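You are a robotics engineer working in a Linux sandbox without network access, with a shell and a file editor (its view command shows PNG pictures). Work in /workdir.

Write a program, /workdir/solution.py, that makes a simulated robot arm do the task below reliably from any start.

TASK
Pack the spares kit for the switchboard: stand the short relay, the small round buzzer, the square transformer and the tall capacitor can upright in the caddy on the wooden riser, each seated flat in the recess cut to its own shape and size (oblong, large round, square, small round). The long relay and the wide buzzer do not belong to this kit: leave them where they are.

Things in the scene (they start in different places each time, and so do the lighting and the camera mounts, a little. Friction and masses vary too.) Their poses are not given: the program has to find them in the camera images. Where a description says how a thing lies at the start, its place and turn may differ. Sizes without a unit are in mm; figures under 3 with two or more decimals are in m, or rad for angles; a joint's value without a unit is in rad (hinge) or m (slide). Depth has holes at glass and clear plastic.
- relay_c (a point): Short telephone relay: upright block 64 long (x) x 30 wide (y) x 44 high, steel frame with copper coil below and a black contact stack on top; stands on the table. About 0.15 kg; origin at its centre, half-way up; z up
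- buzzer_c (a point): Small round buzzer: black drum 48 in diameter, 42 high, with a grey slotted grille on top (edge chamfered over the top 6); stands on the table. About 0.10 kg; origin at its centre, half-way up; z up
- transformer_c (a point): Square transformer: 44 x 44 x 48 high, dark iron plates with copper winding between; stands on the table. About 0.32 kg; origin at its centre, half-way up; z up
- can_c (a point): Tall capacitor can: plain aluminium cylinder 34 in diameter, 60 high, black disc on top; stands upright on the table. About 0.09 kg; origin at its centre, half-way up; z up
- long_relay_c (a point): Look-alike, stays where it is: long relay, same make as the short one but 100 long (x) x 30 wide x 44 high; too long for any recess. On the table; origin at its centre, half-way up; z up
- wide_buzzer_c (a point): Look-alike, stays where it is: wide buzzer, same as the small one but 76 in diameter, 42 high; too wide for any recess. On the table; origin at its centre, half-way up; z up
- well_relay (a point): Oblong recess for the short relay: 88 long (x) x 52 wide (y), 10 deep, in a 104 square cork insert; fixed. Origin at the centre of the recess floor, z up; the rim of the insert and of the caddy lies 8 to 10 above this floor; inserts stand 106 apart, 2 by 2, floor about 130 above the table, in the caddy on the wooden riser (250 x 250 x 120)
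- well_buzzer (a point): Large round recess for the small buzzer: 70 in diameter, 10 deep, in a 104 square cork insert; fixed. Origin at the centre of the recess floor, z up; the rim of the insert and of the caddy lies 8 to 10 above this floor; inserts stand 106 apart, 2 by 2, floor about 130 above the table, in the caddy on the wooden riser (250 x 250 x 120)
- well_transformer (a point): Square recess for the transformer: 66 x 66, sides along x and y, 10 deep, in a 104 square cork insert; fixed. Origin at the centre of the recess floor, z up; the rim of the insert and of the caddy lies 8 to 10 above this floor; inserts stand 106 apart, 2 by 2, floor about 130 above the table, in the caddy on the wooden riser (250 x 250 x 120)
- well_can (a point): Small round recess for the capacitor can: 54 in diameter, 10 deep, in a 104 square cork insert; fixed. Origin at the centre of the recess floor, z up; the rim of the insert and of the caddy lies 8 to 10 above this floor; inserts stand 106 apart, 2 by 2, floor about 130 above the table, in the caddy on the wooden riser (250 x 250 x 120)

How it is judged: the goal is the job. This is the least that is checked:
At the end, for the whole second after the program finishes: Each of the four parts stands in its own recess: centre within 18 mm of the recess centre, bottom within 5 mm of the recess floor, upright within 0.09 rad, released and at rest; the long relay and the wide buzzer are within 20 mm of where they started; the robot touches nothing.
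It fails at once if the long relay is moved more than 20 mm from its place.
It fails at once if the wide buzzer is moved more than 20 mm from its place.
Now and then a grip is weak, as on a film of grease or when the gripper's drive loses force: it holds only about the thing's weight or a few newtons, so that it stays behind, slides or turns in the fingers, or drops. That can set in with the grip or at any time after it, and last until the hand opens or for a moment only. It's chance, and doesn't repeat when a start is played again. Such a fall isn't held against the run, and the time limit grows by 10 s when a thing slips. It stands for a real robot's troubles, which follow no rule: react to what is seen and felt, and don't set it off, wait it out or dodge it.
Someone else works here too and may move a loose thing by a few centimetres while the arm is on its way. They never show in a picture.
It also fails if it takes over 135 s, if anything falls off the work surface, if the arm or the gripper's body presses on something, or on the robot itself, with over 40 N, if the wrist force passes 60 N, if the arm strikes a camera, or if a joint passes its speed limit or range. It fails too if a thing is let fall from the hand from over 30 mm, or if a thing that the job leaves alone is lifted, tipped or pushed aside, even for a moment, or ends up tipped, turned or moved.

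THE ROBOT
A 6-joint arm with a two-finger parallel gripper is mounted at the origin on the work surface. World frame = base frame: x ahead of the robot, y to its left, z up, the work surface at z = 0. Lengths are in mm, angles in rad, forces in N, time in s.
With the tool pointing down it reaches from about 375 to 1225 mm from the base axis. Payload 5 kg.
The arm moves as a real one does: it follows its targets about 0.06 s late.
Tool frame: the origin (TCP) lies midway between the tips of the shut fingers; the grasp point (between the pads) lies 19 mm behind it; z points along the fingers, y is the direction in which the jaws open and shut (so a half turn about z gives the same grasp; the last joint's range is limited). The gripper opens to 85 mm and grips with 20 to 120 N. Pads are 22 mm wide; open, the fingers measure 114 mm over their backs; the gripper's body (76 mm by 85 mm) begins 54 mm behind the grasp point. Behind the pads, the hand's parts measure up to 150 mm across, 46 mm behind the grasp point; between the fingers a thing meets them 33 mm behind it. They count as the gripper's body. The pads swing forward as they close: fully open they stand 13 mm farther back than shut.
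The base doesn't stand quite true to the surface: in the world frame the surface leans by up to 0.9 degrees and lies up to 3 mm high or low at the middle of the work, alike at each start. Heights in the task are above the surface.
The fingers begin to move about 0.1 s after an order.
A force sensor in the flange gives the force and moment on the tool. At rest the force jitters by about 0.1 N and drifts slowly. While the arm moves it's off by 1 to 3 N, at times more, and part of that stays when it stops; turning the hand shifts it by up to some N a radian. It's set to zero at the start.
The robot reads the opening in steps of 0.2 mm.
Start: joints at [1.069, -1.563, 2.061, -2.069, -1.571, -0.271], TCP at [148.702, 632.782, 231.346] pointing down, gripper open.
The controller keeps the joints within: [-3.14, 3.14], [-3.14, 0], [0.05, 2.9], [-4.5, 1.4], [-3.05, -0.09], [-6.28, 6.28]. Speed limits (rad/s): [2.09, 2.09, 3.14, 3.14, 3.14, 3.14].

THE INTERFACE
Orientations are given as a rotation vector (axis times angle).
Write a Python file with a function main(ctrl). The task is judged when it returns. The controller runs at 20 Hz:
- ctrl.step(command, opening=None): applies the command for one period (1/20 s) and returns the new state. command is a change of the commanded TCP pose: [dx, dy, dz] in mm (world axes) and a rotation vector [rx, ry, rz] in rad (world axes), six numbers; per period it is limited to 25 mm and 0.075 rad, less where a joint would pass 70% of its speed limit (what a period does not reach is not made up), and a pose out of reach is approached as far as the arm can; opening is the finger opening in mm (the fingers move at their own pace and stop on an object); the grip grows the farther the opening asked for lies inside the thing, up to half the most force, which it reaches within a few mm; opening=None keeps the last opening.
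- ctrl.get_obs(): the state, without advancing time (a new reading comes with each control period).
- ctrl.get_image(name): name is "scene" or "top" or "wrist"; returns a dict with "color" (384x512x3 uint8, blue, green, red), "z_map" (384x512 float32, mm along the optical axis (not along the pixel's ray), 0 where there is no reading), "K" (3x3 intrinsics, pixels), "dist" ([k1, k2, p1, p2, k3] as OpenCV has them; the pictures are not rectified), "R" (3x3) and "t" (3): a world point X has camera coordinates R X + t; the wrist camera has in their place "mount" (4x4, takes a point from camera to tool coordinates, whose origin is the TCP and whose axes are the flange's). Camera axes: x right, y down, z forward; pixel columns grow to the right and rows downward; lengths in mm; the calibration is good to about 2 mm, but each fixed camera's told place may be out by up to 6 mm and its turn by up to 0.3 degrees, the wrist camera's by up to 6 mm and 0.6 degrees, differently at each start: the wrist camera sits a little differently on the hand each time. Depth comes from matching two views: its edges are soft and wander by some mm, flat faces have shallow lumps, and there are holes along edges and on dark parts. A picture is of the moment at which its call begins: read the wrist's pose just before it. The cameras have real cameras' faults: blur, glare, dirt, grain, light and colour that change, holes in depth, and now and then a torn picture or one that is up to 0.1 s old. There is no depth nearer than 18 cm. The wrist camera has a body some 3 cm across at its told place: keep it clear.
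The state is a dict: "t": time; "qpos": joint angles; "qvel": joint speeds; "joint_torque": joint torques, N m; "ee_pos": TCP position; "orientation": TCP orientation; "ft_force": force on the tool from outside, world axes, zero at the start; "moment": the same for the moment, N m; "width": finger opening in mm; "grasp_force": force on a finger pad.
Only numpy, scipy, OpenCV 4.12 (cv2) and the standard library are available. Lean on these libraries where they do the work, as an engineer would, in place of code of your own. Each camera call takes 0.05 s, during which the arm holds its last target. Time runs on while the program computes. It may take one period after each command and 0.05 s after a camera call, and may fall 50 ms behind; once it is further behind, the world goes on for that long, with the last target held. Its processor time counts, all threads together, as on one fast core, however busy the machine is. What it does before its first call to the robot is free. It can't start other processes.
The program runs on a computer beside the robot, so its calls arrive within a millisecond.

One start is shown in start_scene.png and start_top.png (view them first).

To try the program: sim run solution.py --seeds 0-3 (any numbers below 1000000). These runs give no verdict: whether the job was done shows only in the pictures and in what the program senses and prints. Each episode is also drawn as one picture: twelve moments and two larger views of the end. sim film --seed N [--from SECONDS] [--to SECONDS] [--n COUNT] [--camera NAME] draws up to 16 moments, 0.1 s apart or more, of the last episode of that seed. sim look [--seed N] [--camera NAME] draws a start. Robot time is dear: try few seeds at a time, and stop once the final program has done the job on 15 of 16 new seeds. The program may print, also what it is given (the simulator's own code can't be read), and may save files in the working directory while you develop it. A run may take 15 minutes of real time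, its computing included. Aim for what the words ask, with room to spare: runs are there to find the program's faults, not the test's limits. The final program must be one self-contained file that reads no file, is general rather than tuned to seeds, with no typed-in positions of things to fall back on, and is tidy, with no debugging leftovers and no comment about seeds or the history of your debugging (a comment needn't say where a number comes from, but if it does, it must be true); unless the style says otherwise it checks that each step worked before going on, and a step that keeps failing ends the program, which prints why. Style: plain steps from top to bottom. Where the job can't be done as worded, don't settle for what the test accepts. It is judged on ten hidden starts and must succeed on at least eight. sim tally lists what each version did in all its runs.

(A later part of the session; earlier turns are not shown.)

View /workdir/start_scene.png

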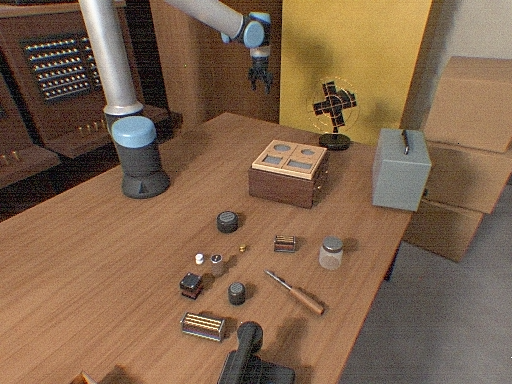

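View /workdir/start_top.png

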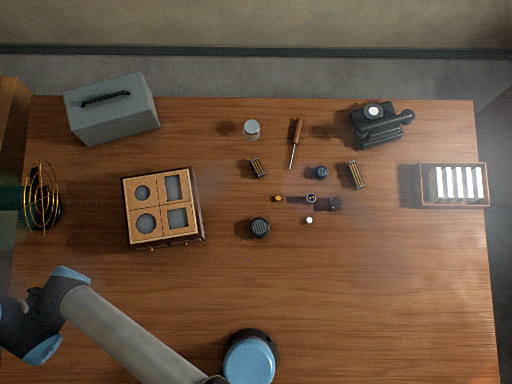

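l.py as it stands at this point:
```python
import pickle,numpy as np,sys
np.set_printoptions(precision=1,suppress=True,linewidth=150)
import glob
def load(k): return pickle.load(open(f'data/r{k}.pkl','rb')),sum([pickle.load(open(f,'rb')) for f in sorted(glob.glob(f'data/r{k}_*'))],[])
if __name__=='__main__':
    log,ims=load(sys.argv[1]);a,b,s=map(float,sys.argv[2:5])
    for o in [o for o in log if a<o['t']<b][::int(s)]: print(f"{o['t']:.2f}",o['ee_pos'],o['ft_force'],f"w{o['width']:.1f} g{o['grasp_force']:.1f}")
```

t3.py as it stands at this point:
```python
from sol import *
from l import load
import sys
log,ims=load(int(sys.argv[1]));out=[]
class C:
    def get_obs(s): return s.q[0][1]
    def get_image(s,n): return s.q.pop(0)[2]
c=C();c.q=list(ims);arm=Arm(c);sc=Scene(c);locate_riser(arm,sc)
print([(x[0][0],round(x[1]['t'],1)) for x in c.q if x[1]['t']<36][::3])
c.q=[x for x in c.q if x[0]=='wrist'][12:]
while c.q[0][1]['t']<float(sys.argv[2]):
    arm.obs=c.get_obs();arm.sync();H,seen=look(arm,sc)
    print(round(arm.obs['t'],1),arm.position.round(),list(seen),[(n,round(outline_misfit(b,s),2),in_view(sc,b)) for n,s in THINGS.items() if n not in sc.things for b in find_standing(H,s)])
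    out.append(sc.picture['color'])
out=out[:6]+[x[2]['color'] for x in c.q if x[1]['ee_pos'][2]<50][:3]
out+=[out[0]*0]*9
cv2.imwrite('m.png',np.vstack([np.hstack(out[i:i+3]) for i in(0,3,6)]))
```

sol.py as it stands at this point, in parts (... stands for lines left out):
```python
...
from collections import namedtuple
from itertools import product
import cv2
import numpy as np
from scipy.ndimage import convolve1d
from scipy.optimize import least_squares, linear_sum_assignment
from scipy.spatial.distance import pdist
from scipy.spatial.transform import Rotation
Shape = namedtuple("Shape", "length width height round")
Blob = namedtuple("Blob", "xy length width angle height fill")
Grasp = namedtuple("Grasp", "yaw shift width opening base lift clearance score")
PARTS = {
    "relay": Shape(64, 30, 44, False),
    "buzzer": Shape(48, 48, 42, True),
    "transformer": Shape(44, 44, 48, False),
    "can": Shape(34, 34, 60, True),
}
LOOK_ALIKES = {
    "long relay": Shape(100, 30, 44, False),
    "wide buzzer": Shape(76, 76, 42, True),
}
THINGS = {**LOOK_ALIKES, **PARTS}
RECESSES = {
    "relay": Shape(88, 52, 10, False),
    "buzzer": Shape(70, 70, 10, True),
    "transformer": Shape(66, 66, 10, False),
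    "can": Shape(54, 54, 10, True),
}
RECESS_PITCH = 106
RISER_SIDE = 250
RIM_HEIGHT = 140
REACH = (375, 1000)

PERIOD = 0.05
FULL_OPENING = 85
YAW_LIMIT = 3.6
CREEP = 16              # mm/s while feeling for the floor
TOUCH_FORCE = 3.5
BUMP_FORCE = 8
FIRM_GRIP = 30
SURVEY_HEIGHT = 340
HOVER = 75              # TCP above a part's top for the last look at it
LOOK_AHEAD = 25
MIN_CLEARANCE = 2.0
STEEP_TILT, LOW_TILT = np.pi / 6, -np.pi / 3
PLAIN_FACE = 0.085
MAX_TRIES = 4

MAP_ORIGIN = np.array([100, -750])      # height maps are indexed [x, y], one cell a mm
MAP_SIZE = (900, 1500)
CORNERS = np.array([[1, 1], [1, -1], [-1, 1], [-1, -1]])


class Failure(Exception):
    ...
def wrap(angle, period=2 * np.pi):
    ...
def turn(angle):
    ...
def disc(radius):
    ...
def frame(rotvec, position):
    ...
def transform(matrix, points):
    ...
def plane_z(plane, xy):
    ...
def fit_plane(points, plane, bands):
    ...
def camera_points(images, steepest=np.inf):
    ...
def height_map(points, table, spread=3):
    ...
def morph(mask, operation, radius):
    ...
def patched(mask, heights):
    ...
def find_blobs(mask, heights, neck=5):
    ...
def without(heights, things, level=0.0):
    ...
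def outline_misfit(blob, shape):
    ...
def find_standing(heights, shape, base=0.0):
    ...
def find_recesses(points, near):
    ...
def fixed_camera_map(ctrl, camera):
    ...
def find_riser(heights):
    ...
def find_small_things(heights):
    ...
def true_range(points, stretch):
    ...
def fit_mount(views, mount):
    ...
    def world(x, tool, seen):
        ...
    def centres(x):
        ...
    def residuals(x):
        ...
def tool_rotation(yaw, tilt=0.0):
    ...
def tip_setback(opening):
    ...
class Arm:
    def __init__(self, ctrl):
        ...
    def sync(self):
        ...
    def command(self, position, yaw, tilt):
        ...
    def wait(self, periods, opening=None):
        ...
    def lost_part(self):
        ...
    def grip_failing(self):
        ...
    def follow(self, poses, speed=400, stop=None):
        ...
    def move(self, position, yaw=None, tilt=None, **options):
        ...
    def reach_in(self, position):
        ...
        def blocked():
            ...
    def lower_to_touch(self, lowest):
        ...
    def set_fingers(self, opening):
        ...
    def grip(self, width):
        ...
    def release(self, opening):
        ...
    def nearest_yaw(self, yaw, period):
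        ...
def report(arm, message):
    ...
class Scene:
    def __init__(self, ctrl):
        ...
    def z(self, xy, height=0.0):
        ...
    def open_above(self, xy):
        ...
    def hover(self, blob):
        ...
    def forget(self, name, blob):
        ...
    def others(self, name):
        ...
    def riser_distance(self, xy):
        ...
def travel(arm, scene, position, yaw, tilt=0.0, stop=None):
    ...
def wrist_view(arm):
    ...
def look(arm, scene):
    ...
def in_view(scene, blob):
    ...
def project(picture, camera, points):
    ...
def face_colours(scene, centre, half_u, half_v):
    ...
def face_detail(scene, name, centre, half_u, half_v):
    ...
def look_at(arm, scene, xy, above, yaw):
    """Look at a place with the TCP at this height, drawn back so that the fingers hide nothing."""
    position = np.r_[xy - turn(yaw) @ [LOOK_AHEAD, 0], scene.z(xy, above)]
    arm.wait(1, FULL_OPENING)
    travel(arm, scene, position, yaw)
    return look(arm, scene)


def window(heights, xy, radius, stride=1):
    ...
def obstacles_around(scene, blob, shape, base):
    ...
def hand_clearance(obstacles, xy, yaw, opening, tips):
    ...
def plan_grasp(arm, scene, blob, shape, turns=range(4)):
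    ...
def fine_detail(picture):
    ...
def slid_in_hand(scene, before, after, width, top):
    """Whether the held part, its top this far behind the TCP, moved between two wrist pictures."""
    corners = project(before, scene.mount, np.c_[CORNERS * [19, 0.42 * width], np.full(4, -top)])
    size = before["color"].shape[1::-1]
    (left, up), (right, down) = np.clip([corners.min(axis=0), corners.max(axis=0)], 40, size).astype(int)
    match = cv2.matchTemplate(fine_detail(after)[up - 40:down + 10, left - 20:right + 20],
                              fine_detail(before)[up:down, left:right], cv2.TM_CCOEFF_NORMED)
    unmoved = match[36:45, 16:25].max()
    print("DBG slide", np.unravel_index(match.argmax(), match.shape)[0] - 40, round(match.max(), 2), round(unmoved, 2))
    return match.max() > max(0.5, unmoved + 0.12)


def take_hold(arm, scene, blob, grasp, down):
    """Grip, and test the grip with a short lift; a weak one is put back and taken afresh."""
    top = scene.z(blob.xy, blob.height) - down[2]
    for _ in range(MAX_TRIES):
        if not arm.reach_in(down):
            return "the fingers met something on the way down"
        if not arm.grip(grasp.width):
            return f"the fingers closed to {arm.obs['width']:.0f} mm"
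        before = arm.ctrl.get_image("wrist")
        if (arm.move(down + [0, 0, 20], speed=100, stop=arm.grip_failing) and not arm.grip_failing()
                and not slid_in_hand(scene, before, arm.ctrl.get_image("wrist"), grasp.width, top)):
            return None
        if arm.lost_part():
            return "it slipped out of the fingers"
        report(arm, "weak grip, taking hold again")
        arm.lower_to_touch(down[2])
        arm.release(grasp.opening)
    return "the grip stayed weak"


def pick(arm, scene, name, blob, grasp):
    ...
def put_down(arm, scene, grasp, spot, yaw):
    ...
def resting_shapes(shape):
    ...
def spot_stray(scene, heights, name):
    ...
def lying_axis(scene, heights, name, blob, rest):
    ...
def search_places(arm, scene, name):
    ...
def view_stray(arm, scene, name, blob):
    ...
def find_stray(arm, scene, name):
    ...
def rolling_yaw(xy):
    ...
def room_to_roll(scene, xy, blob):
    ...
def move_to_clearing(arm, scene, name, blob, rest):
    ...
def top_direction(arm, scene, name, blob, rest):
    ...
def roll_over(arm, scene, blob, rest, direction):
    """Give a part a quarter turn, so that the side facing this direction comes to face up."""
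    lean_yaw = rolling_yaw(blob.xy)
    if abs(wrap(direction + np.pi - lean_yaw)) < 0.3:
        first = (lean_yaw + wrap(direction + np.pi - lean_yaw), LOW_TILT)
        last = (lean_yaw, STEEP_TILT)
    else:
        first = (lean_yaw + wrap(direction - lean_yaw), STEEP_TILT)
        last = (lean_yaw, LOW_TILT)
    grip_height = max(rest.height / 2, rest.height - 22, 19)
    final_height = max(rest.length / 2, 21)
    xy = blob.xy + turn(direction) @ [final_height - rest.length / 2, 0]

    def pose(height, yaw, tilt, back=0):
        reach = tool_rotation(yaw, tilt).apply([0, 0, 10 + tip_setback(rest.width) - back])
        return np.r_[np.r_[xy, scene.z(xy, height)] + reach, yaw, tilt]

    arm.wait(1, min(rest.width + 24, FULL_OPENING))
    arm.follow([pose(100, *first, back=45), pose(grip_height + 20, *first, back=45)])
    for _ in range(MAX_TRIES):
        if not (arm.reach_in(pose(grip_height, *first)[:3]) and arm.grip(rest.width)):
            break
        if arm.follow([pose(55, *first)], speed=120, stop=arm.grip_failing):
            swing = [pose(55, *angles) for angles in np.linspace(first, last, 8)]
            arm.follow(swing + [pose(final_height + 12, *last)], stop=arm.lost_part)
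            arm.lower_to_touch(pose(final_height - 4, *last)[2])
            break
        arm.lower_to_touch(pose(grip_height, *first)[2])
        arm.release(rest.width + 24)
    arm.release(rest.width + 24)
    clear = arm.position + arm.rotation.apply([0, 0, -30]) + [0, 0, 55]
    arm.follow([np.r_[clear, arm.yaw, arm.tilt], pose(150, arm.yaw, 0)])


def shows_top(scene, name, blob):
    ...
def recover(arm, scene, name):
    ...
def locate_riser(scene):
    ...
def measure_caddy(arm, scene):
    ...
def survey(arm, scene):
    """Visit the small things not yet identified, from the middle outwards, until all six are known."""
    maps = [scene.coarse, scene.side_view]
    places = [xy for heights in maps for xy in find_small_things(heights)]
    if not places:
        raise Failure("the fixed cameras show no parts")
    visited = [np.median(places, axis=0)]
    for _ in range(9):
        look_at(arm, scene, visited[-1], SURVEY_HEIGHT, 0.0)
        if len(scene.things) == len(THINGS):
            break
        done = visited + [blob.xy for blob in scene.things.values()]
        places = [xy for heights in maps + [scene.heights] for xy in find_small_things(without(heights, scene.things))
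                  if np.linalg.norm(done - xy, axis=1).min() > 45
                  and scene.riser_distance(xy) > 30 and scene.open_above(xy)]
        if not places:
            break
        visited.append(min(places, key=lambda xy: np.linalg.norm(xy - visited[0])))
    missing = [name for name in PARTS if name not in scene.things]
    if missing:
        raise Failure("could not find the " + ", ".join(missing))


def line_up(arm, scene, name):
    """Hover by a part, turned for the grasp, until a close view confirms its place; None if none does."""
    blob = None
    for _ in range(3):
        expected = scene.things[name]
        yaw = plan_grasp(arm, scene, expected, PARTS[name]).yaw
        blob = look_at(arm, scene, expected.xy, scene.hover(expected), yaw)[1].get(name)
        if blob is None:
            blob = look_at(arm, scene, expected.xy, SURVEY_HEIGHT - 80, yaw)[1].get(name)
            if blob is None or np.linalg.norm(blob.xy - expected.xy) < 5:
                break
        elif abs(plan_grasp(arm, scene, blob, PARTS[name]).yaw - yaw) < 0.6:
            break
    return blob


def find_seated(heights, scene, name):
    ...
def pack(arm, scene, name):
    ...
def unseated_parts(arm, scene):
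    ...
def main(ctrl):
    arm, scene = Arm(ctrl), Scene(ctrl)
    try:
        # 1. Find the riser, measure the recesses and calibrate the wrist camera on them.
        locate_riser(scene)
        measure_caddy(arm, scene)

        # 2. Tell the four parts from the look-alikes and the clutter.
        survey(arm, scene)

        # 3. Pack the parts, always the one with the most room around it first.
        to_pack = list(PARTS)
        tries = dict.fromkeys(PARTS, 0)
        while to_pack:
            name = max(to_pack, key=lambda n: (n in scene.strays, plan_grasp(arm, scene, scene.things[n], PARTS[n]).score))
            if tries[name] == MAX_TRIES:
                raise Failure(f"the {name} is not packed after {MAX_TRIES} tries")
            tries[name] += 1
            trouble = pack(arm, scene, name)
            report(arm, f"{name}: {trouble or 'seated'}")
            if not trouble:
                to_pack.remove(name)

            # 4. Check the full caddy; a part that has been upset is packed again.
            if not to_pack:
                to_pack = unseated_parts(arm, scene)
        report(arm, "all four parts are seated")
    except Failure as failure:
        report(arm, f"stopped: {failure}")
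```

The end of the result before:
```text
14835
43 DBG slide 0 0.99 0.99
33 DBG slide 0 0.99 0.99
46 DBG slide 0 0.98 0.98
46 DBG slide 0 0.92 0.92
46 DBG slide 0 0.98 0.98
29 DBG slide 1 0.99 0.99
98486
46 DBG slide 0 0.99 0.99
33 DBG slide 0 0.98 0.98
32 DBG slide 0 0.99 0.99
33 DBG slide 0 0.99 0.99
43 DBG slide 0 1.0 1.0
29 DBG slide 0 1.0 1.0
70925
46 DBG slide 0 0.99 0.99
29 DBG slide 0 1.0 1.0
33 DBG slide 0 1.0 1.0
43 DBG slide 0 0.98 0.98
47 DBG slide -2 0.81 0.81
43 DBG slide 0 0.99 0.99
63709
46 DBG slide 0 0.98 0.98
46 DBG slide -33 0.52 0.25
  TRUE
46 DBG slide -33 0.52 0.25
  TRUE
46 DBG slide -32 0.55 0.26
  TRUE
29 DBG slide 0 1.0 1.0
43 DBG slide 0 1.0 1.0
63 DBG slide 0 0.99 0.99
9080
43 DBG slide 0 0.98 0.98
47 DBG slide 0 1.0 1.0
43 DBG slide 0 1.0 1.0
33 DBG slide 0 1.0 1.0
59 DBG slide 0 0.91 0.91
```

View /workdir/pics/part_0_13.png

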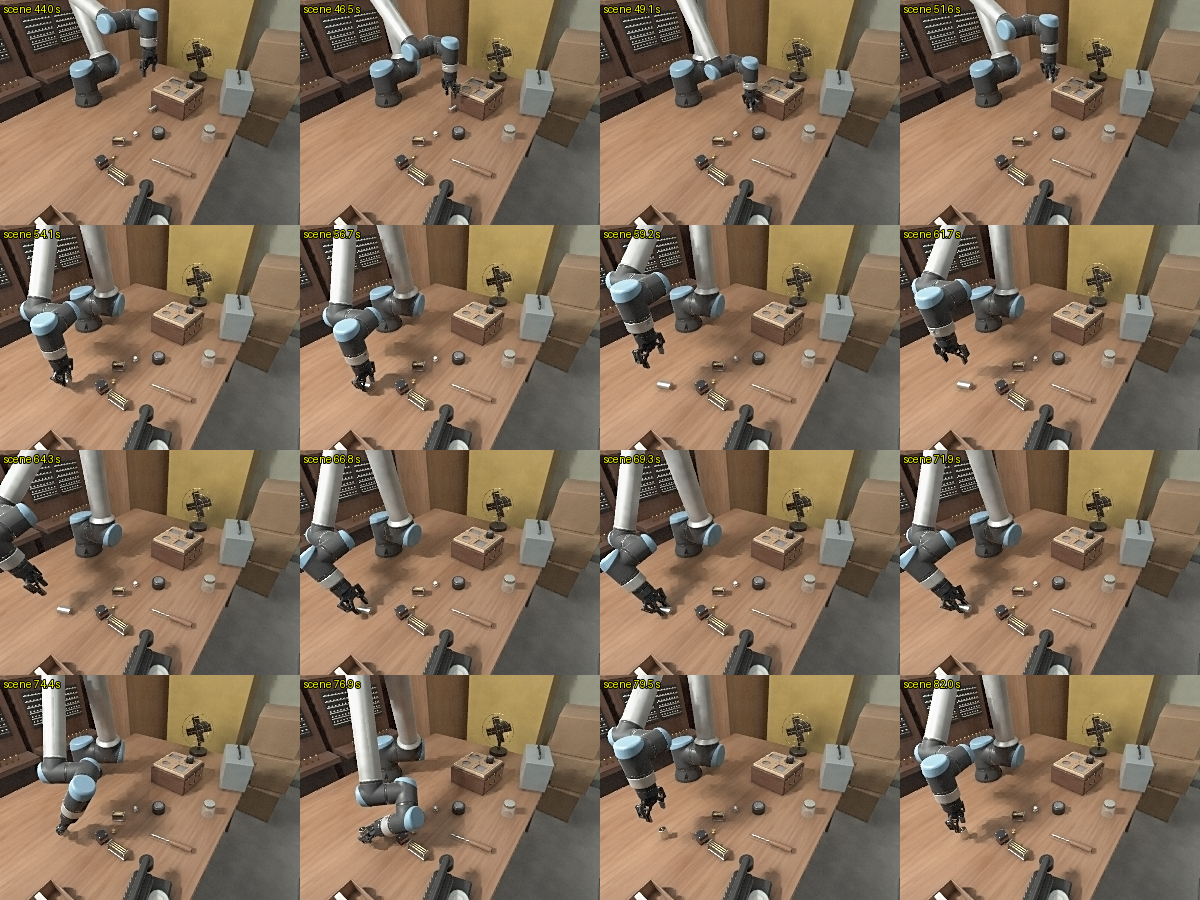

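```bash
cd /workdir; python3 - <<'E'
s=open('sol.py').read()
def sub(a,b):
    global s
    assert s.count(a)==1,(a,s.count(a));s=s.replace(a,b)
sub('''    for _ in range(MAX_TRIES):
        if not arm.reach_in(down):''','''    for attempt in range(MAX_TRIES):
        if not arm.reach_in(down):''')
i=s.index("        if (arm.move(down + [0, 0, 20]");j=s.index("        if arm.lost_part():\n            return \"it slipped")
s=s[:i]+'''        firm = arm.move(down + [0, 0, 20], speed=100, stop=arm.grip_failing) and not arm.grip_failing()
        # A tall neighbour in front of the part can look like a slide, so the picture overrules only twice.
        if firm and attempt < 2:
            firm = not slid_in_hand(scene, before, arm.ctrl.get_image("wrist"), grasp.width, top)
        if firm:
            return None
'''+s[j:]
sub('''            name = max(to_pack, key=lambda n: (n in scene.strays, plan_grasp(arm, scene, scene.things[n], PARTS[n]).score))
''','''            name = next_part(arm, scene, to_pack)
''')
sub('''def line_up(''','''def next_part(arm, scene, names):
    """A part that got away if there is one, else the part with the best grasp."""
    if scene.strays:
        return next(iter(scene.strays))
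    return max(names, key=lambda name: plan_grasp(arm, scene, scene.things[name], PARTS[name]).score)


def line_up(''')
sub('''CREEP = 16              # mm/s while feeling for the floor
TOUCH_FORCE = 3.5
BUMP_FORCE = 8
FIRM_GRIP = 30
SURVEY_HEIGHT = 340
HOVER = 75              # TCP above a part's top for the last look at it
LOOK_AHEAD = 25
MIN_CLEARANCE = 2.0
STEEP_TILT, LOW_TILT = np.pi / 6, -np.pi / 3
PLAIN_FACE = 0.085
''','''CREEP = 16              # mm/s while feeling for the floor
TOUCH_FORCE = 3.5       # the held part has met the floor
BUMP_FORCE = 8          # the empty hand has met something
FIRM_GRIP = 30          # least pad force of a sound grip
SURVEY_HEIGHT = 340     # TCP height for a wide view
HOVER = 75              # TCP above a part's top for the last look at it
LOOK_AHEAD = 25         # along tool x, from the TCP to the place looked at
MIN_CLEARANCE = 2.0     # between the hand and a part's neighbours
PLAIN_FACE = 0.085      # an end face with less contrast than this is a bottom
STEEP_TILT, LOW_TILT = np.pi / 6, -np.pi / 3    # a quarter turn apart, for rolling a part over
''')
open('sol.py','w').write(s)
E
grep -v '"DBG' sol.py > solution.py; wc solution.py; awk 'length>120' solution.py; sed -n 225,470p solution.py
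```

```bash
cd /workdir; sim run solution.py --seeds 100-103
```

```text
 1009  5603 46650 solution.py
def find_riser(heights):
    blobs = find_blobs(patched(abs(heights - RIM_HEIGHT) < 35, heights), heights, neck=12)
    errors = [max(abs(b.length - RISER_SIDE), abs(b.width - RISER_SIDE)) + abs(b.height - RIM_HEIGHT)
              for b in blobs]
    return blobs[np.argmin(errors)] if blobs and min(errors) < 60 else None


def find_small_things(heights):
    """Where a coarse map shows something of about a part's size within reach."""
    return [blob.xy for blob in find_blobs(patched(heights > 20, heights), heights, neck=6)
            if blob.length < 220 and blob.width < 130 and blob.height < 68
            and REACH[0] < np.linalg.norm(blob.xy) < REACH[1]]


def true_range(points, stretch):
    """Undo a depth error that grows with the range and towards the edge of the picture."""
    z = points[:, 2]
    off_axis = (points[:, :2] ** 2).sum(axis=1) / z ** 2
    return points * (1 + stretch[0] + z / 500 * (stretch[1] + stretch[2] * off_axis))[:, None]


def fit_mount(views, mount):
    """Correct the wrist camera so that all views agree on the recesses and the table.

    A view is (tool frame, recess centres, table points), the points in camera coordinates.
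    Returns the mount, the depth stretch, the table plane, the centres and their scatter.
    """
    def world(x, tool, seen):
        return transform(tool @ mount @ frame(x[:3], x[3:6]), true_range(seen, x[6:9]))

    def centres(x):
        return np.array([world(x, tool, seen) for tool, seen, _ in views])

    def residuals(x):
        found = centres(x)
        flat = np.vstack([world(x, tool, seen) for tool, _, seen in views])
        spacing = np.sort(pdist(found.mean(axis=0))) - RECESS_PITCH * np.sqrt([1, 1, 1, 1, 2, 2])
        return np.r_[(found - found.mean(axis=0)).ravel() / 0.7, spacing / 0.7,
                     (flat[:, 2] - plane_z(x[9:], flat[:, :2])) / 3,
                     x[:9] / [0.007, 0.007, 0.007, 4, 4, 4, 0.005, 0.01, 0.02]]

    x = least_squares(residuals, np.zeros(12), x_scale="jac", loss="soft_l1").x
    found = centres(x)
    scatter = np.linalg.norm(found.std(axis=0), axis=1).max()
    return mount @ frame(x[:3], x[3:6]), x[6:9], x[9:], found.mean(axis=0), scatter


# ---------------------------------------------------------------- the arm

def tool_rotation(yaw, tilt=0.0):
    """Fingers down, tool x along the yaw; a positive tilt swings the fingers towards -x."""
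    return Rotation.from_euler("ZYX", [yaw, tilt, np.pi])


def tip_setback(opening):
    """How far the finger tips stand behind the TCP at this opening."""
    return np.interp(opening, [0, 20, 40, 60, 75, 85], [0, 0.5, 2, 5.5, 9.5, 13])


class Arm:
    def __init__(self, ctrl):
        self.ctrl = ctrl
        self.obs = ctrl.get_obs()
        self.yaw = 0.0
        self.held_width = None
        self.sync()

    def sync(self):
        """At rest the commanded pose is the measured one."""
        self.position = np.array(self.obs["ee_pos"], float)
        self.rotation = Rotation.from_rotvec(self.obs["orientation"])
        yaw, self.tilt, _ = self.rotation.as_euler("ZYX")
        self.yaw += wrap(yaw - self.yaw)

    def command(self, position, yaw, tilt):
        rotation = tool_rotation(yaw, tilt)
        self.obs = self.ctrl.step(np.r_[position - self.position, (rotation * self.rotation.inv()).as_rotvec()])
        self.position, self.rotation, self.yaw, self.tilt = position, rotation, yaw, tilt

    def wait(self, periods, opening=None):
        for _ in range(periods):
            self.obs = self.ctrl.step(np.zeros(6), opening)

    def lost_part(self):
        return self.held_width is not None and self.obs["width"] < self.held_width - 7

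    def grip_failing(self):
        return self.lost_part() or self.obs["grasp_force"] < FIRM_GRIP

    def follow(self, poses, speed=400, stop=None):
        """Run through poses (x, y, z, yaw, tilt), corners rounded. False if stop() cut it short."""
        poses = np.vstack([np.r_[self.position, self.yaw, self.tilt], *poses])
        legs = abs(np.diff(poses, axis=0))
        seconds = np.max([np.linalg.norm(legs[:, :3], axis=1) / speed, legs[:, 2] / 250,
                          legs[:, 3] / 1.2 + legs[:, 4] / 0.7], axis=0)
        times = np.r_[0, np.cumsum(seconds + 1e-6)]
        clock = np.arange(-5 * PERIOD, times[-1] + 6 * PERIOD, PERIOD)
        weights = np.hanning(13)
        path = convolve1d(np.transpose([np.interp(clock, times, axis) for axis in poses.T]),
                          weights / weights.sum(), axis=0, mode="nearest")
        finished = True
        for pose in path:
            self.command(pose[:3], *pose[3:])
            if stop and stop():
                finished = False
                break
        self.wait(3 if finished else 8)
        self.sync()
        return finished

    def move(self, position, yaw=None, tilt=None, **options):
        pose = np.r_[position, self.yaw if yaw is None else yaw, self.tilt if tilt is None else tilt]
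        return self.follow([pose], **options)

    def reach_in(self, position):
        """Move slowly where nothing should be in the way; back off, with False, if something is."""
        force, start = self.obs["ft_force"], self.position

        def blocked():
            if np.linalg.norm(self.obs["ft_force"] - force) < BUMP_FORCE:
                return False
            back = (start - position) / np.linalg.norm(start - position)
            self.command(self.obs["ee_pos"] + 3 * back, self.yaw, self.tilt)
            return True

        return self.move(position, speed=55, stop=blocked)

    def lower_to_touch(self, lowest):
        """Creep down until the held part rests on something, at most to this z."""
        forces = [self.obs["ft_force"][2]] * 4
        while self.position[2] > lowest and not self.lost_part():
            self.command(self.position - [0, 0, CREEP * PERIOD], self.yaw, self.tilt)
            forces.append(self.obs["ft_force"][2])
            if forces[-1] - np.median(forces[-20:-3]) > TOUCH_FORCE:
                self.command(np.r_[self.position[:2], self.obs["ee_pos"][2] + 0.1], self.yaw, self.tilt)
                break
        self.wait(2)

    def set_fingers(self, opening):
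        """Order an opening and wait until the fingers have stopped."""
        self.wait(4, opening)
        for _ in range(25):
            width = self.obs["width"]
            self.wait(2)
            if abs(self.obs["width"] - width) < 0.3:
                break

    def grip(self, width):
        """Close gently on a thing of this width; False if the fingers stop anywhere else."""
        for opening in np.arange(self.obs["width"] - 3, width - 6, -2.0):
            self.wait(1, opening)
        self.set_fingers(width - 16)
        self.held_width = self.obs["width"]
        return abs(self.held_width - width) < 7

    def release(self, opening):
        self.held_width = None
        self.set_fingers(min(opening, FULL_OPENING))

    def nearest_yaw(self, yaw, period):
        """The equivalent yaw that takes the least turning and keeps the last joint in range."""
        options = yaw + period * np.arange(-8, 9)
        options = options[abs(options) <= YAW_LIMIT]
        return options[np.argmin(abs(options - self.yaw))]


def report(arm, message):
    print(f"{arm.obs['t']:5.1f} s  {message}")


# ---------------------------------------------------------------- what is known of the scene

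class Scene:
    def __init__(self, ctrl):
        self.mount = ctrl.get_image("wrist")["mount"]
        self.stretch = np.zeros(3)
        self.coarse, self.table = fixed_camera_map(ctrl, "top")
        self.side_view = fixed_camera_map(ctrl, "scene")[0]
        self.heights = np.full(MAP_SIZE, np.nan, np.float32)    # all wrist views, the latest on top
        self.riser = None
        self.recesses = {}
        self.things = {}        # where each thing last stood
        self.strays = {}        # parts that got away, and where to start looking for them
        self.picture = None     # the latest wrist picture
        self.camera = None      # the wrist camera's frame when it was taken

    def z(self, xy, height=0.0):
        return plane_z(self.table, xy) + height

    def open_above(self, xy):
        """Whether the hand can pass over a place at survey height."""
        return (window(self.coarse, xy, 150, stride=5)[:, 2] > 220).sum() < 5

    def hover(self, blob):
        """The TCP height for a close look at a thing."""
        return max(blob.height + HOVER, RIM_HEIGHT + 75 if self.riser_distance(blob.xy) < 105 else 0)

    def forget(self, name, blob):
        """Wipe a thing that has left its place from the map."""
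        grown = blob._replace(length=blob.length + 4, width=blob.width + 4)
        self.heights = without(self.heights, {name: grown}, np.nan)

    def others(self, name):
        """The other things whose places are known."""
        return {other: blob for other, blob in self.things.items() if other != name and other not in self.strays}

    def riser_distance(self, xy):
        """How far outside the riser's outline a place is."""
        local = (xy - self.riser.xy) @ turn(self.riser.angle)
        return abs(local).max(axis=-1) - RISER_SIDE / 2


def travel(arm, scene, position, yaw, tilt=0.0, stop=None):
    """Go to a pose: low over the things on the table, and high near the caddy."""
    line = np.linspace(np.r_[arm.position, arm.yaw, arm.tilt], np.r_[position, yaw, tilt], 25)
    if np.linalg.norm(line[-1, :2] - line[0, :2]) > 5 or abs(yaw - arm.yaw) > 0.05:
        heights = np.interp(scene.riser_distance(line[:, :2]), [60, 240], [RIM_HEIGHT + 105, 115])
        line[:, 2] = np.maximum(line[:, 2], scene.z(line[:, :2], heights))
    return arm.follow([*line, np.r_[position, yaw, tilt]], 380 if arm.held_width else 480, stop)


def wrist_view(arm):
    """The tool frame, the camera-frame points and a picture, taken at rest."""
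    obs = arm.ctrl.get_obs()
    images = [arm.ctrl.get_image("wrist") for _ in range(3)]
    return frame(obs["orientation"], obs["ee_pos"]), camera_points(images, steepest=3), images[-1]


def look(arm, scene):
    """Take a wrist view into the scene; returns its height map and the things standing in it."""
    tool, points, scene.picture = wrist_view(arm)
    scene.camera = tool @ scene.mount
    points = transform(scene.camera, true_range(points, scene.stretch))
    if scene.riser_distance(arm.position[:2]) > 0:
        scene.table = fit_plane(points[::40], scene.table, (8, 3))
    heights = height_map(points, scene.table)
    seen = {}
    for name, shape in THINGS.items():
        last = scene.things.get(name)
        if name in scene.strays or (last and np.linalg.norm(last.xy - arm.position[:2]) > 200):
            continue
        fixed = {other: blob for other, blob in scene.others(name).items() if other in LOOK_ALIKES}
        for blob in find_standing(without(heights, fixed), shape):
            if in_view(scene, blob) and (last is None or np.linalg.norm(blob.xy - last.xy) < 80):
                if last and np.linalg.norm(blob.xy - last.xy) > 6:
                    scene.forget(name, last)
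```

```text
seed 100: ran (77.65 s, 1.25 s of it while the program computed)
  peaks (forces smoothed over 0.04 s; joint_speed as a share of its limit): {'wrist_N': 13.2, 'joint_speed': 0.57}
  printed:
     34.0 s  buzzer: seated
     47.9 s  can: seated
     61.2 s  relay: seated
     74.8 s  transformer: seated
     76.2 s  all four parts are seated
seed 101: ran (73.1 s, 1.0 s of it while the program computed)
  peaks (forces smoothed over 0.04 s; joint_speed as a share of its limit): {'wrist_N': 19.97, 'joint_speed': 0.54}
  printed:
     28.9 s  can: seated
     43.2 s  transformer: seated
     56.8 s  buzzer: seated
     70.2 s  relay: seated
     71.7 s  all four parts are seated
seed 102: ran (74.62 s, 0.87 s of it while the program computed)
  peaks (forces smoothed over 0.04 s; joint_speed as a share of its limit): {'wrist_N': 21.99, 'joint_speed': 0.58}; upsets: ['relay was moved 26 mm at 14.6 s']
  printed:
     27.0 s  buzzer: seated
     40.4 s  transformer: seated
     54.5 s  can: seated
     71.8 s  relay: seated
     73.2 s  all four parts are seated
seed 103: ran (80.98 s, 0.93 s of it while the program computed)
  peaks (forces smoothed over 0.04 s; joint_speed as a share of its limit): {'wrist_N': 21.44, 'joint_speed': 0.64}; upsets: ['relay was moved 18 mm at 16.9 s']
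  printed:
     22.4 s  weak grip, taking hold again
     26.2 s  weak grip, taking hold again
     36.9 s  buzzer: seated
     50.3 s  can: seated
     64.6 s  transformer: seated
     78.1 s  relay: seated
     79.5 s  all four parts are seated
seed 100 drawn, picture: /workdir/pics/film_24_100.png
seed 101 drawn, picture: /workdir/pics/film_24_101.png
seed 102 drawn, picture: /workdir/pics/film_24_102.png
seed 103 drawn, picture: /workdir/pics/film_24_103.png
4 run
```

```bash
cd /workdir; sim run solution.py --seeds 104-109 | grep -v drawn
```

```text
seed 104: ran (78.75 s, 1.45 s of it while the program computed)
  peaks (forces smoothed over 0.04 s; joint_speed as a share of its limit): {'wrist_N': 20.83, 'joint_speed': 0.65}
  printed:
     35.1 s  buzzer: seated
     48.8 s  can: seated
     62.4 s  transformer: seated
     75.8 s  relay: seated
     77.2 s  all four parts are seated
seed 105: ran (73.56 s, 0.96 s of it while the program computed)
  peaks (forces smoothed over 0.04 s; joint_speed as a share of its limit): {'wrist_N': 18.12, 'joint_speed': 0.66}; upsets: ['relay was moved 29 mm at 17.2 s']
  printed:
     28.6 s  can: seated
     43.0 s  buzzer: seated
     57.4 s  transformer: seated
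     70.7 s  relay: seated
     72.1 s  all four parts are seated
seed 106: ran (80.28 s, 1.72 s of it while the program computed)
  peaks (forces smoothed over 0.04 s; joint_speed as a share of its limit): {'wrist_N': 23.13, 'joint_speed': 0.62}
  printed:
     35.2 s  can: seated
     48.9 s  buzzer: seated
     63.5 s  relay: seated
     77.4 s  transformer: seated
     78.8 s  all four parts are seated
seed 107: ran (80.48 s, 1.77 s of it while the program computed)
  peaks (forces smoothed over 0.04 s; joint_speed as a share of its limit): {'wrist_N': 22.01, 'joint_speed': 0.66}
  printed:
     36.1 s  buzzer: seated
     50.1 s  can: seated
     63.4 s  relay: seated
     77.6 s  transformer: seated
     79.0 s  all four parts are seated
seed 108: ran (76.18 s, 0.98 s of it while the program computed)
  peaks (forces smoothed over 0.04 s; joint_speed as a share of its limit): {'wrist_N': 15.45, 'joint_speed': 0.63}; upsets: ['relay was moved 27 mm at 24.5 s']
  printed:
     30.9 s  can: seated
     44.3 s  relay: seated
     58.6 s  transformer: seated
     73.2 s  buzzer: seated
     74.7 s  all four parts are seated
seed 109: ran (92.35 s, 1.55 s of it while the program computed)
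  peaks (forces smoothed over 0.04 s; joint_speed as a share of its limit): {'wrist_N': 18.46, 'joint_speed': 0.69}
  printed:
     24.7 s  weak grip, taking hold again
     35.0 s  can: seated
     44.0 s  transformer: it fell on the way
     59.8 s  transformer: seated
     74.2 s  relay: seated
     89.4 s  buzzer: seated
     90.8 s  all four parts are seated
6 run
```

```bash
cd /workdir; sim film --seed 109 --from 40 --to 44 --n 12; cat sol.py z_dev.py | sed 's/^        look_at(arm, scene, visited\[-1\], SURVEY_HEIGHT, 0.0)/&; print(arm.obs["t"],visited[-1].round(),{k:v.xy.round().tolist() for k,v in scene.things.items()})/; s/^        to_pack = list(PARTS)/        return/' > dev.py; sim run dev.py --seeds 106-107
```

```text
picture: /workdir/pics/part_1_109.png
seed 106: ran (17.02 s, 0.62 s of it while the program computed)
  peaks (forces smoothed over 0.04 s; joint_speed as a share of its limit): {'wrist_N': 2.5, 'joint_speed': 0.6}
  printed:
    10.5917 [ 567. -148.] {'long relay': [598.0, 5.0], 'wide buzzer': [468.0, -108.0], 'transformer': [638.0, -92.0], 'can': [516.0, -218.0]}
    12.0083 [426. -86.] {'long relay': [598.0, 5.0], 'wide buzzer': [465.0, -107.0], 'transformer': [638.0, -92.0], 'can': [516.0, -218.0], 'buzzer': [410.0, -200.0]}
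    13.8333 [ 782. -191.] {'long relay': [598.0, 5.0], 'wide buzzer': [465.0, -107.0], 'transformer': [638.0, -92.0], 'can': [516.0, -218.0], 'buzzer': [410.0, -200.0]}
    15.4667 [ 592. -387.] {'long relay': [598.0, 5.0], 'wide buzzer': [465.0, -107.0], 'transformer': [638.0, -92.0], 'can': [516.0, -219.0], 'buzzer': [410.0, -200.0], 'relay': [600.0, -393.0]}
    log 78413
seed 107: ran (24.09 s, 0.99 s of it while the program computed)
  peaks (forces smoothed over 0.04 s; joint_speed as a share of its limit): {'wrist_N': 2.5, 'joint_speed': 0.64}
  printed:
    10.4583 [ 614. -122.] {'long relay': [635.0, -20.0], 'buzzer': [630.0, -247.0], 'can': [500.0, -143.0]}
    11.6583 [676. -66.] {'long relay': [633.0, -20.0], 'buzzer': [630.0, -247.0], 'can': [500.0, -143.0]}
    13.1 [ 466. -112.] {'long relay': [633.0, -20.0], 'buzzer': [630.0, -247.0], 'can': [498.0, -143.0], 'relay': [464.0, 36.0], 'transformer': [430.0, -254.0]}
    14.5 [599.  37.] {'long relay': [634.0, -19.0], 'buzzer': [630.0, -247.0], 'can': [500.0, -143.0], 'relay': [466.0, 35.0], 'transformer': [430.0, -254.0]}
    16.175 [ 505. -284.] {'long relay': [634.0, -19.0], 'buzzer': [630.0, -247.0], 'can': [498.0, -144.0], 'relay': [466.0, 35.0], 'transformer': [428.0, -254.0]}
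    17.9417 [ 821. -128.] {'long relay': [634.0, -19.0], 'buzzer': [630.0, -247.0], 'can': [498.0, -144.0], 'relay': [466.0, 35.0], 'transformer': [428.0, -254.0]}
    19.3 [843.  -8.] {'long relay': [634.0, -19.0], 'buzzer': [630.0, -247.0], 'can': [498.0, -144.0], 'relay': [466.0, 35.0], 'transformer': [428.0, -254.0]}
    20.525 [813.  92.] {'long relay': [634.0, -19.0], 'buzzer': [630.0, -247.0], 'can': [498.0, -144.0], 'relay': [466.0, 35.0], 'transformer': [428.0, -254.0]}
    22.5333 [ 834. -376.] {'long relay': [634.0, -19.0], 'buzzer': [630.0, -247.0], 'can': [498.0, -144.0], 'relay': [466.0, 35.0], 'transformer': [428.0, -254.0]}
    log 72013
seed 106 drawn, picture: /workdir/pics/film_32_106.png
seed 107 drawn, picture: /workdir/pics/film_32_107.png
2 run
```

```bash
cd /workdir; cat > t3.py <<'E'
from sol import *
from l import load
log,ims=load(72013);out=[]
class C:
    def get_obs(s): return s.q[0][1]
    def get_image(s,n): return s.q.pop(0)[2]
c=C();c.q=list(ims);arm=Arm(c);sc=Scene(c);locate_riser(sc)
c.q=[x for x in c.q if x[0]=='wrist'][12:]
def dv(H):
    H=H[250:634,400:912];d=cv2.applyColorMap(np.clip(np.nan_to_num(H+5)/70*255,0,255).astype('u1'),cv2.COLORMAP_TURBO);d[np.isnan(H)]=0;return d
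for i in range(5):
    arm.obs=c.get_obs();arm.sync();H,seen=look(arm,sc)
    print(list(seen),[np.hstack(b).round(2).tolist() for n in (5,11) for b in find_blobs(patched((H>33)&(H<49),H),H,n) if b.width>55])
    if i in(0,4):out+=[sc.picture['color'],dv(H)]
out+=[ims[1][2]['color'],dv(sc.coarse)]
cv2.imwrite('m.png',np.vstack([np.hstack(out[0::2]),np.hstack(out[1::2])]))
E
python3 t3.py
```

View /workdir/m.png

View /workdir/pics/part_1_109.png

```text
['long relay', 'buzzer', 'can'] [[324.5, -82.0, 71.0, 68.0, 1.57, 42.56, 0.79], [325.0, -82.0, 71.0, 67.0, 1.57, 42.56, 0.79]]
['long relay'] []
['relay', 'transformer', 'can'] [[324.0, -82.5, 76.0, 69.0, 1.57, 42.53, 0.8], [324.0, -82.5, 76.0, 69.0, 1.57, 42.53, 0.8]]
['long relay', 'relay', 'can'] []
['transformer', 'can'] []
```

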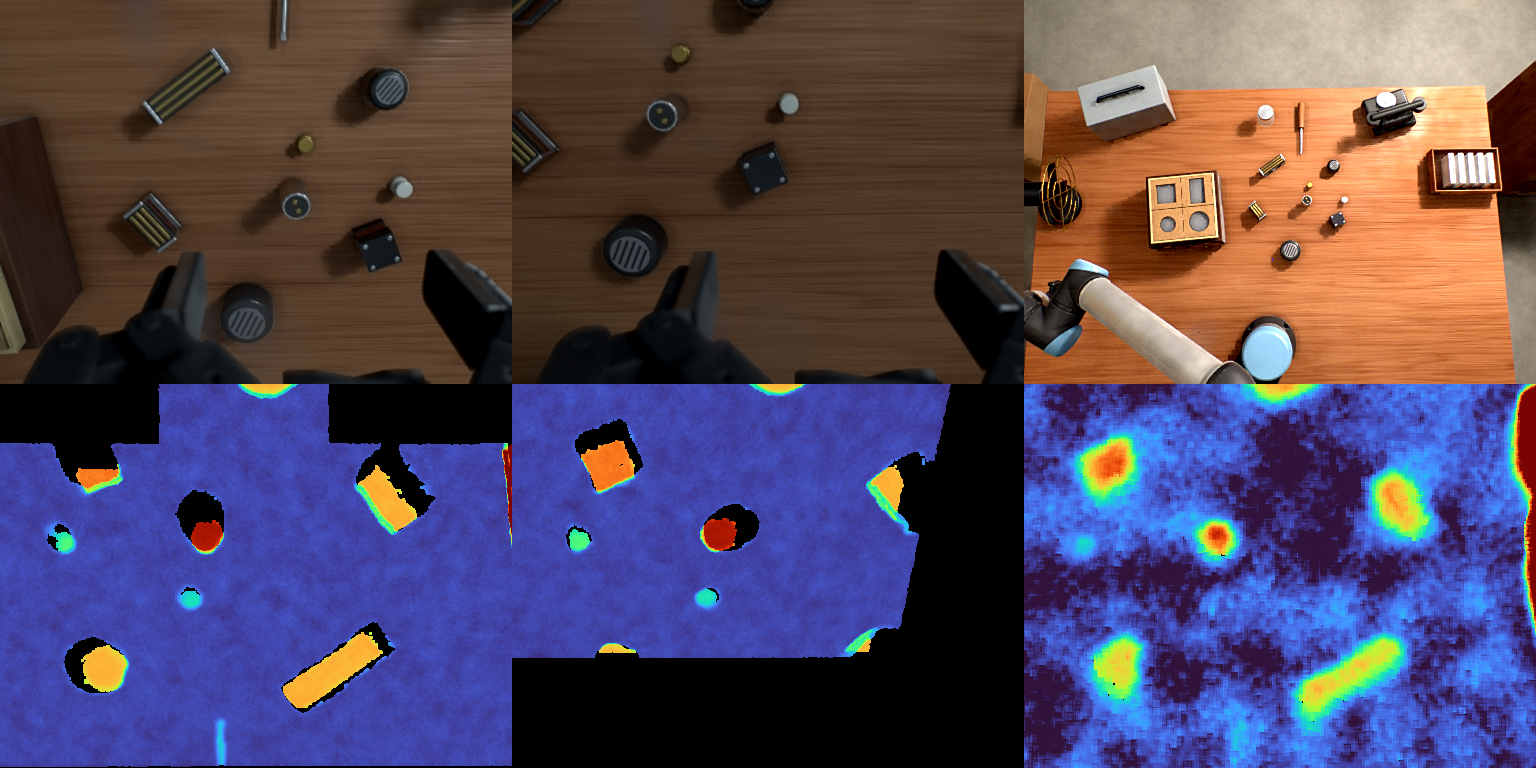

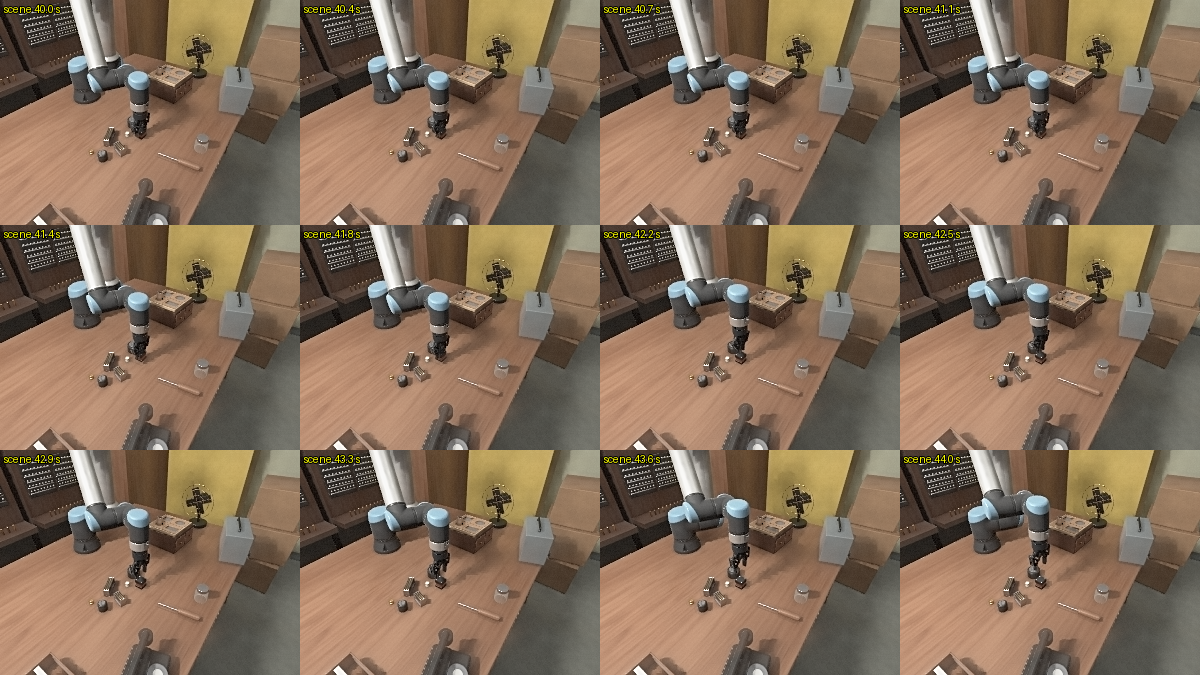

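```bash
cd /workdir; python3 - <<'E'
s=open('sol.py').read()
def sub(a,b):
    global s
    assert s.count(a)==1,(a,s.count(a));s=s.replace(a,b)
sub('''            if in_view(scene, blob) and (last is None or np.linalg.norm(blob.xy - last.xy) < 80):
''','''            # A look-alike that is cut off by the view could pass for a part.
            whole = name in LOOK_ALIKES or in_view(scene, blob)
            if whole and (last is None or np.linalg.norm(blob.xy - last.xy) < 80):
''')
sub("and REACH[0] < np.linalg.norm(blob.xy)","and REACH[0] - 60 < np.linalg.norm(blob.xy)")
sub("a part's size within reach","a part's size, near enough to look at")
sub('''scene.z(xy, above)]
''','''scene.z(xy, above)]
    position[:2] *= max(1, REACH[0] / np.linalg.norm(position[:2]))
''')
sub('''    return arm.follow([*line, np.r_[position, yaw, tilt]], 380 if arm.held_width else 480, stop)
''','''    arrived = arm.follow([*line, np.r_[position, yaw, tilt]], 380 if arm.held_width else 480, stop)
    if arrived and np.linalg.norm(arm.position - position) > 1:     # make up what the speed cap cut off
        arrived = arm.move(position, yaw, tilt, stop=stop)
    return arrived
''')
open('sol.py','w').write(s)
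E
cat > z_s.py <<'E'

def take_hold(arm,scene,blob,grasp,down):
    top = scene.z(blob.xy, blob.height) - down[2]
    arm.reach_in(down);arm.grip(grasp.width);b=arm.ctrl.get_image('wrist');arm.release(grasp.width+0.6)
    for dz in (7,20):
        arm.move(down+[0,0,dz],speed=100);print(grasp.width,dz,slid_in_hand(scene,b,arm.ctrl.get_image('wrist'),grasp.width,top))
    return 'test'
def main(ctrl):
    arm, scene = Arm(ctrl), Scene(ctrl);locate_riser(scene);measure_caddy(arm,scene);survey(arm,scene);report(arm,'surveyed')
    for n in PARTS: pack(arm,scene,n)
E
cat sol.py z_s.py z_dev.py > dev.py; sim run dev.py --seeds 107
```

```text
seed 107: ran (51.42 s, 0.52 s of it while the program computed)
  peaks (forces smoothed over 0.04 s; joint_speed as a share of its limit): {'wrist_N': 13.47, 'joint_speed': 0.63}
  printed:
     14.6 s  surveyed
    DBG slide -11 0.82 -0.11
    64 7 True
    DBG slide -30 0.58 -0.01
    64 20 True
    DBG slide -12 0.87 0.54
    48 7 True
    DBG slide -36 0.38 0.12
    48 20 False
    DBG slide -12 0.8 0.23
    44 7 True
    DBG slide -36 0.29 0.03
    44 20 False
    DBG slide -12 0.89 0.03
    34 7 True
    DBG slide -31 0.7 0.02
    34 20 True
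    log 72013
seed 107 drawn, picture: /workdir/pics/film_33_107.png
1 run
```

```bash
cd /workdir; sed -i 's/return match.max() > max(0.5, unmoved + 0.12)/return unmoved < max(0.6, match.max() - 0.12)/' sol.py; grep -v '"DBG' sol.py > solution.py; grep -n -i -E "dbg|seed|pickle|open\(" solution.py; sim run solution.py --seeds 200-207 | grep -v drawn
```

```text
seed 200: ran (73.31 s, 0.91 s of it while the program computed)
  peaks (forces smoothed over 0.04 s; joint_speed as a share of its limit): {'wrist_N': 20.58, 'joint_speed': 0.65}
  printed:
     28.6 s  relay: seated
     42.1 s  buzzer: seated
     56.4 s  transformer: seated
     70.5 s  can: seated
     71.9 s  all four parts are seated
seed 201: ran (74.12 s, 0.97 s of it while the program computed)
  peaks (forces smoothed over 0.04 s; joint_speed as a share of its limit): {'wrist_N': 18.64, 'joint_speed': 0.58}
  printed:
     28.3 s  buzzer: seated
     43.5 s  can: seated
     57.7 s  transformer: seated
     71.2 s  relay: seated
     72.6 s  all four parts are seated
seed 202: ran (75.5 s, 0.7 s of it while the program computed)
  peaks (forces smoothed over 0.04 s; joint_speed as a share of its limit): {'wrist_N': 15.45, 'joint_speed': 0.61}
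  printed:
     30.5 s  buzzer: seated
     44.7 s  relay: seated
     58.6 s  can: seated
     72.7 s  transformer: seated
     74.0 s  all four parts are seated
seed 203: ran (82.68 s, 0.97 s of it while the program computed)
  peaks (forces smoothed over 0.04 s; joint_speed as a share of its limit): {'wrist_N': 19.39, 'joint_speed': 0.61}; upsets: ['relay was moved 23 mm at 27.1 s']
  printed:
     34.1 s  can: seated
     48.6 s  transformer: seated
     63.0 s  buzzer: seated
     79.8 s  relay: seated
     81.2 s  all four parts are seated
seed 204: ran (77.27 s, 0.62 s of it while the program computed)
  peaks (forces smoothed over 0.04 s; joint_speed as a share of its limit): {'wrist_N': 18.07, 'joint_speed': 0.64}
  printed:
     18.2 s  weak grip, taking hold again
     28.5 s  buzzer: seated
     35.1 s  weak grip, taking hold again
     46.2 s  transformer: seated
     60.4 s  can: seated
     74.4 s  relay: seated
     75.8 s  all four parts are seated
seed 205: ran (84.77 s, 0.92 s of it while the program computed)
  peaks (forces smoothed over 0.04 s; joint_speed as a share of its limit): {'wrist_N': 16.72, 'joint_speed': 0.69}; upsets: ['relay was moved 21 mm at 19.0 s']
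  printed:
     22.7 s  weak grip, taking hold again
     32.8 s  can: seated
     39.8 s  weak grip, taking hold again
     50.2 s  buzzer: seated
     64.6 s  transformer: seated
     81.9 s  relay: seated
     83.3 s  all four parts are seated
seed 206: ran (76.57 s, 0.92 s of it while the program computed)
  peaks (forces smoothed over 0.04 s; joint_speed as a share of its limit): {'wrist_N': 15.97, 'joint_speed': 0.59}; upsets: ['relay was moved 22 mm at 26.6 s']
  printed:
     33.0 s  buzzer: seated
     46.8 s  can: seated
     60.3 s  transformer: seated
     73.7 s  relay: seated
     75.1 s  all four parts are seated
seed 207: ran (77.61 s, 1.01 s of it while the program computed)
  peaks (forces smoothed over 0.04 s; joint_speed as a share of its limit): {'wrist_N': 19.42, 'joint_speed': 0.61}; upsets: ['relay was moved 16 mm at 17.8 s']
  printed:
     21.6 s  weak grip, taking hold again
     32.6 s  can: seated
     46.2 s  buzzer: seated
     60.2 s  relay: seated
     74.8 s  transformer: seated
     76.2 s  all four parts are seated
8 run
```

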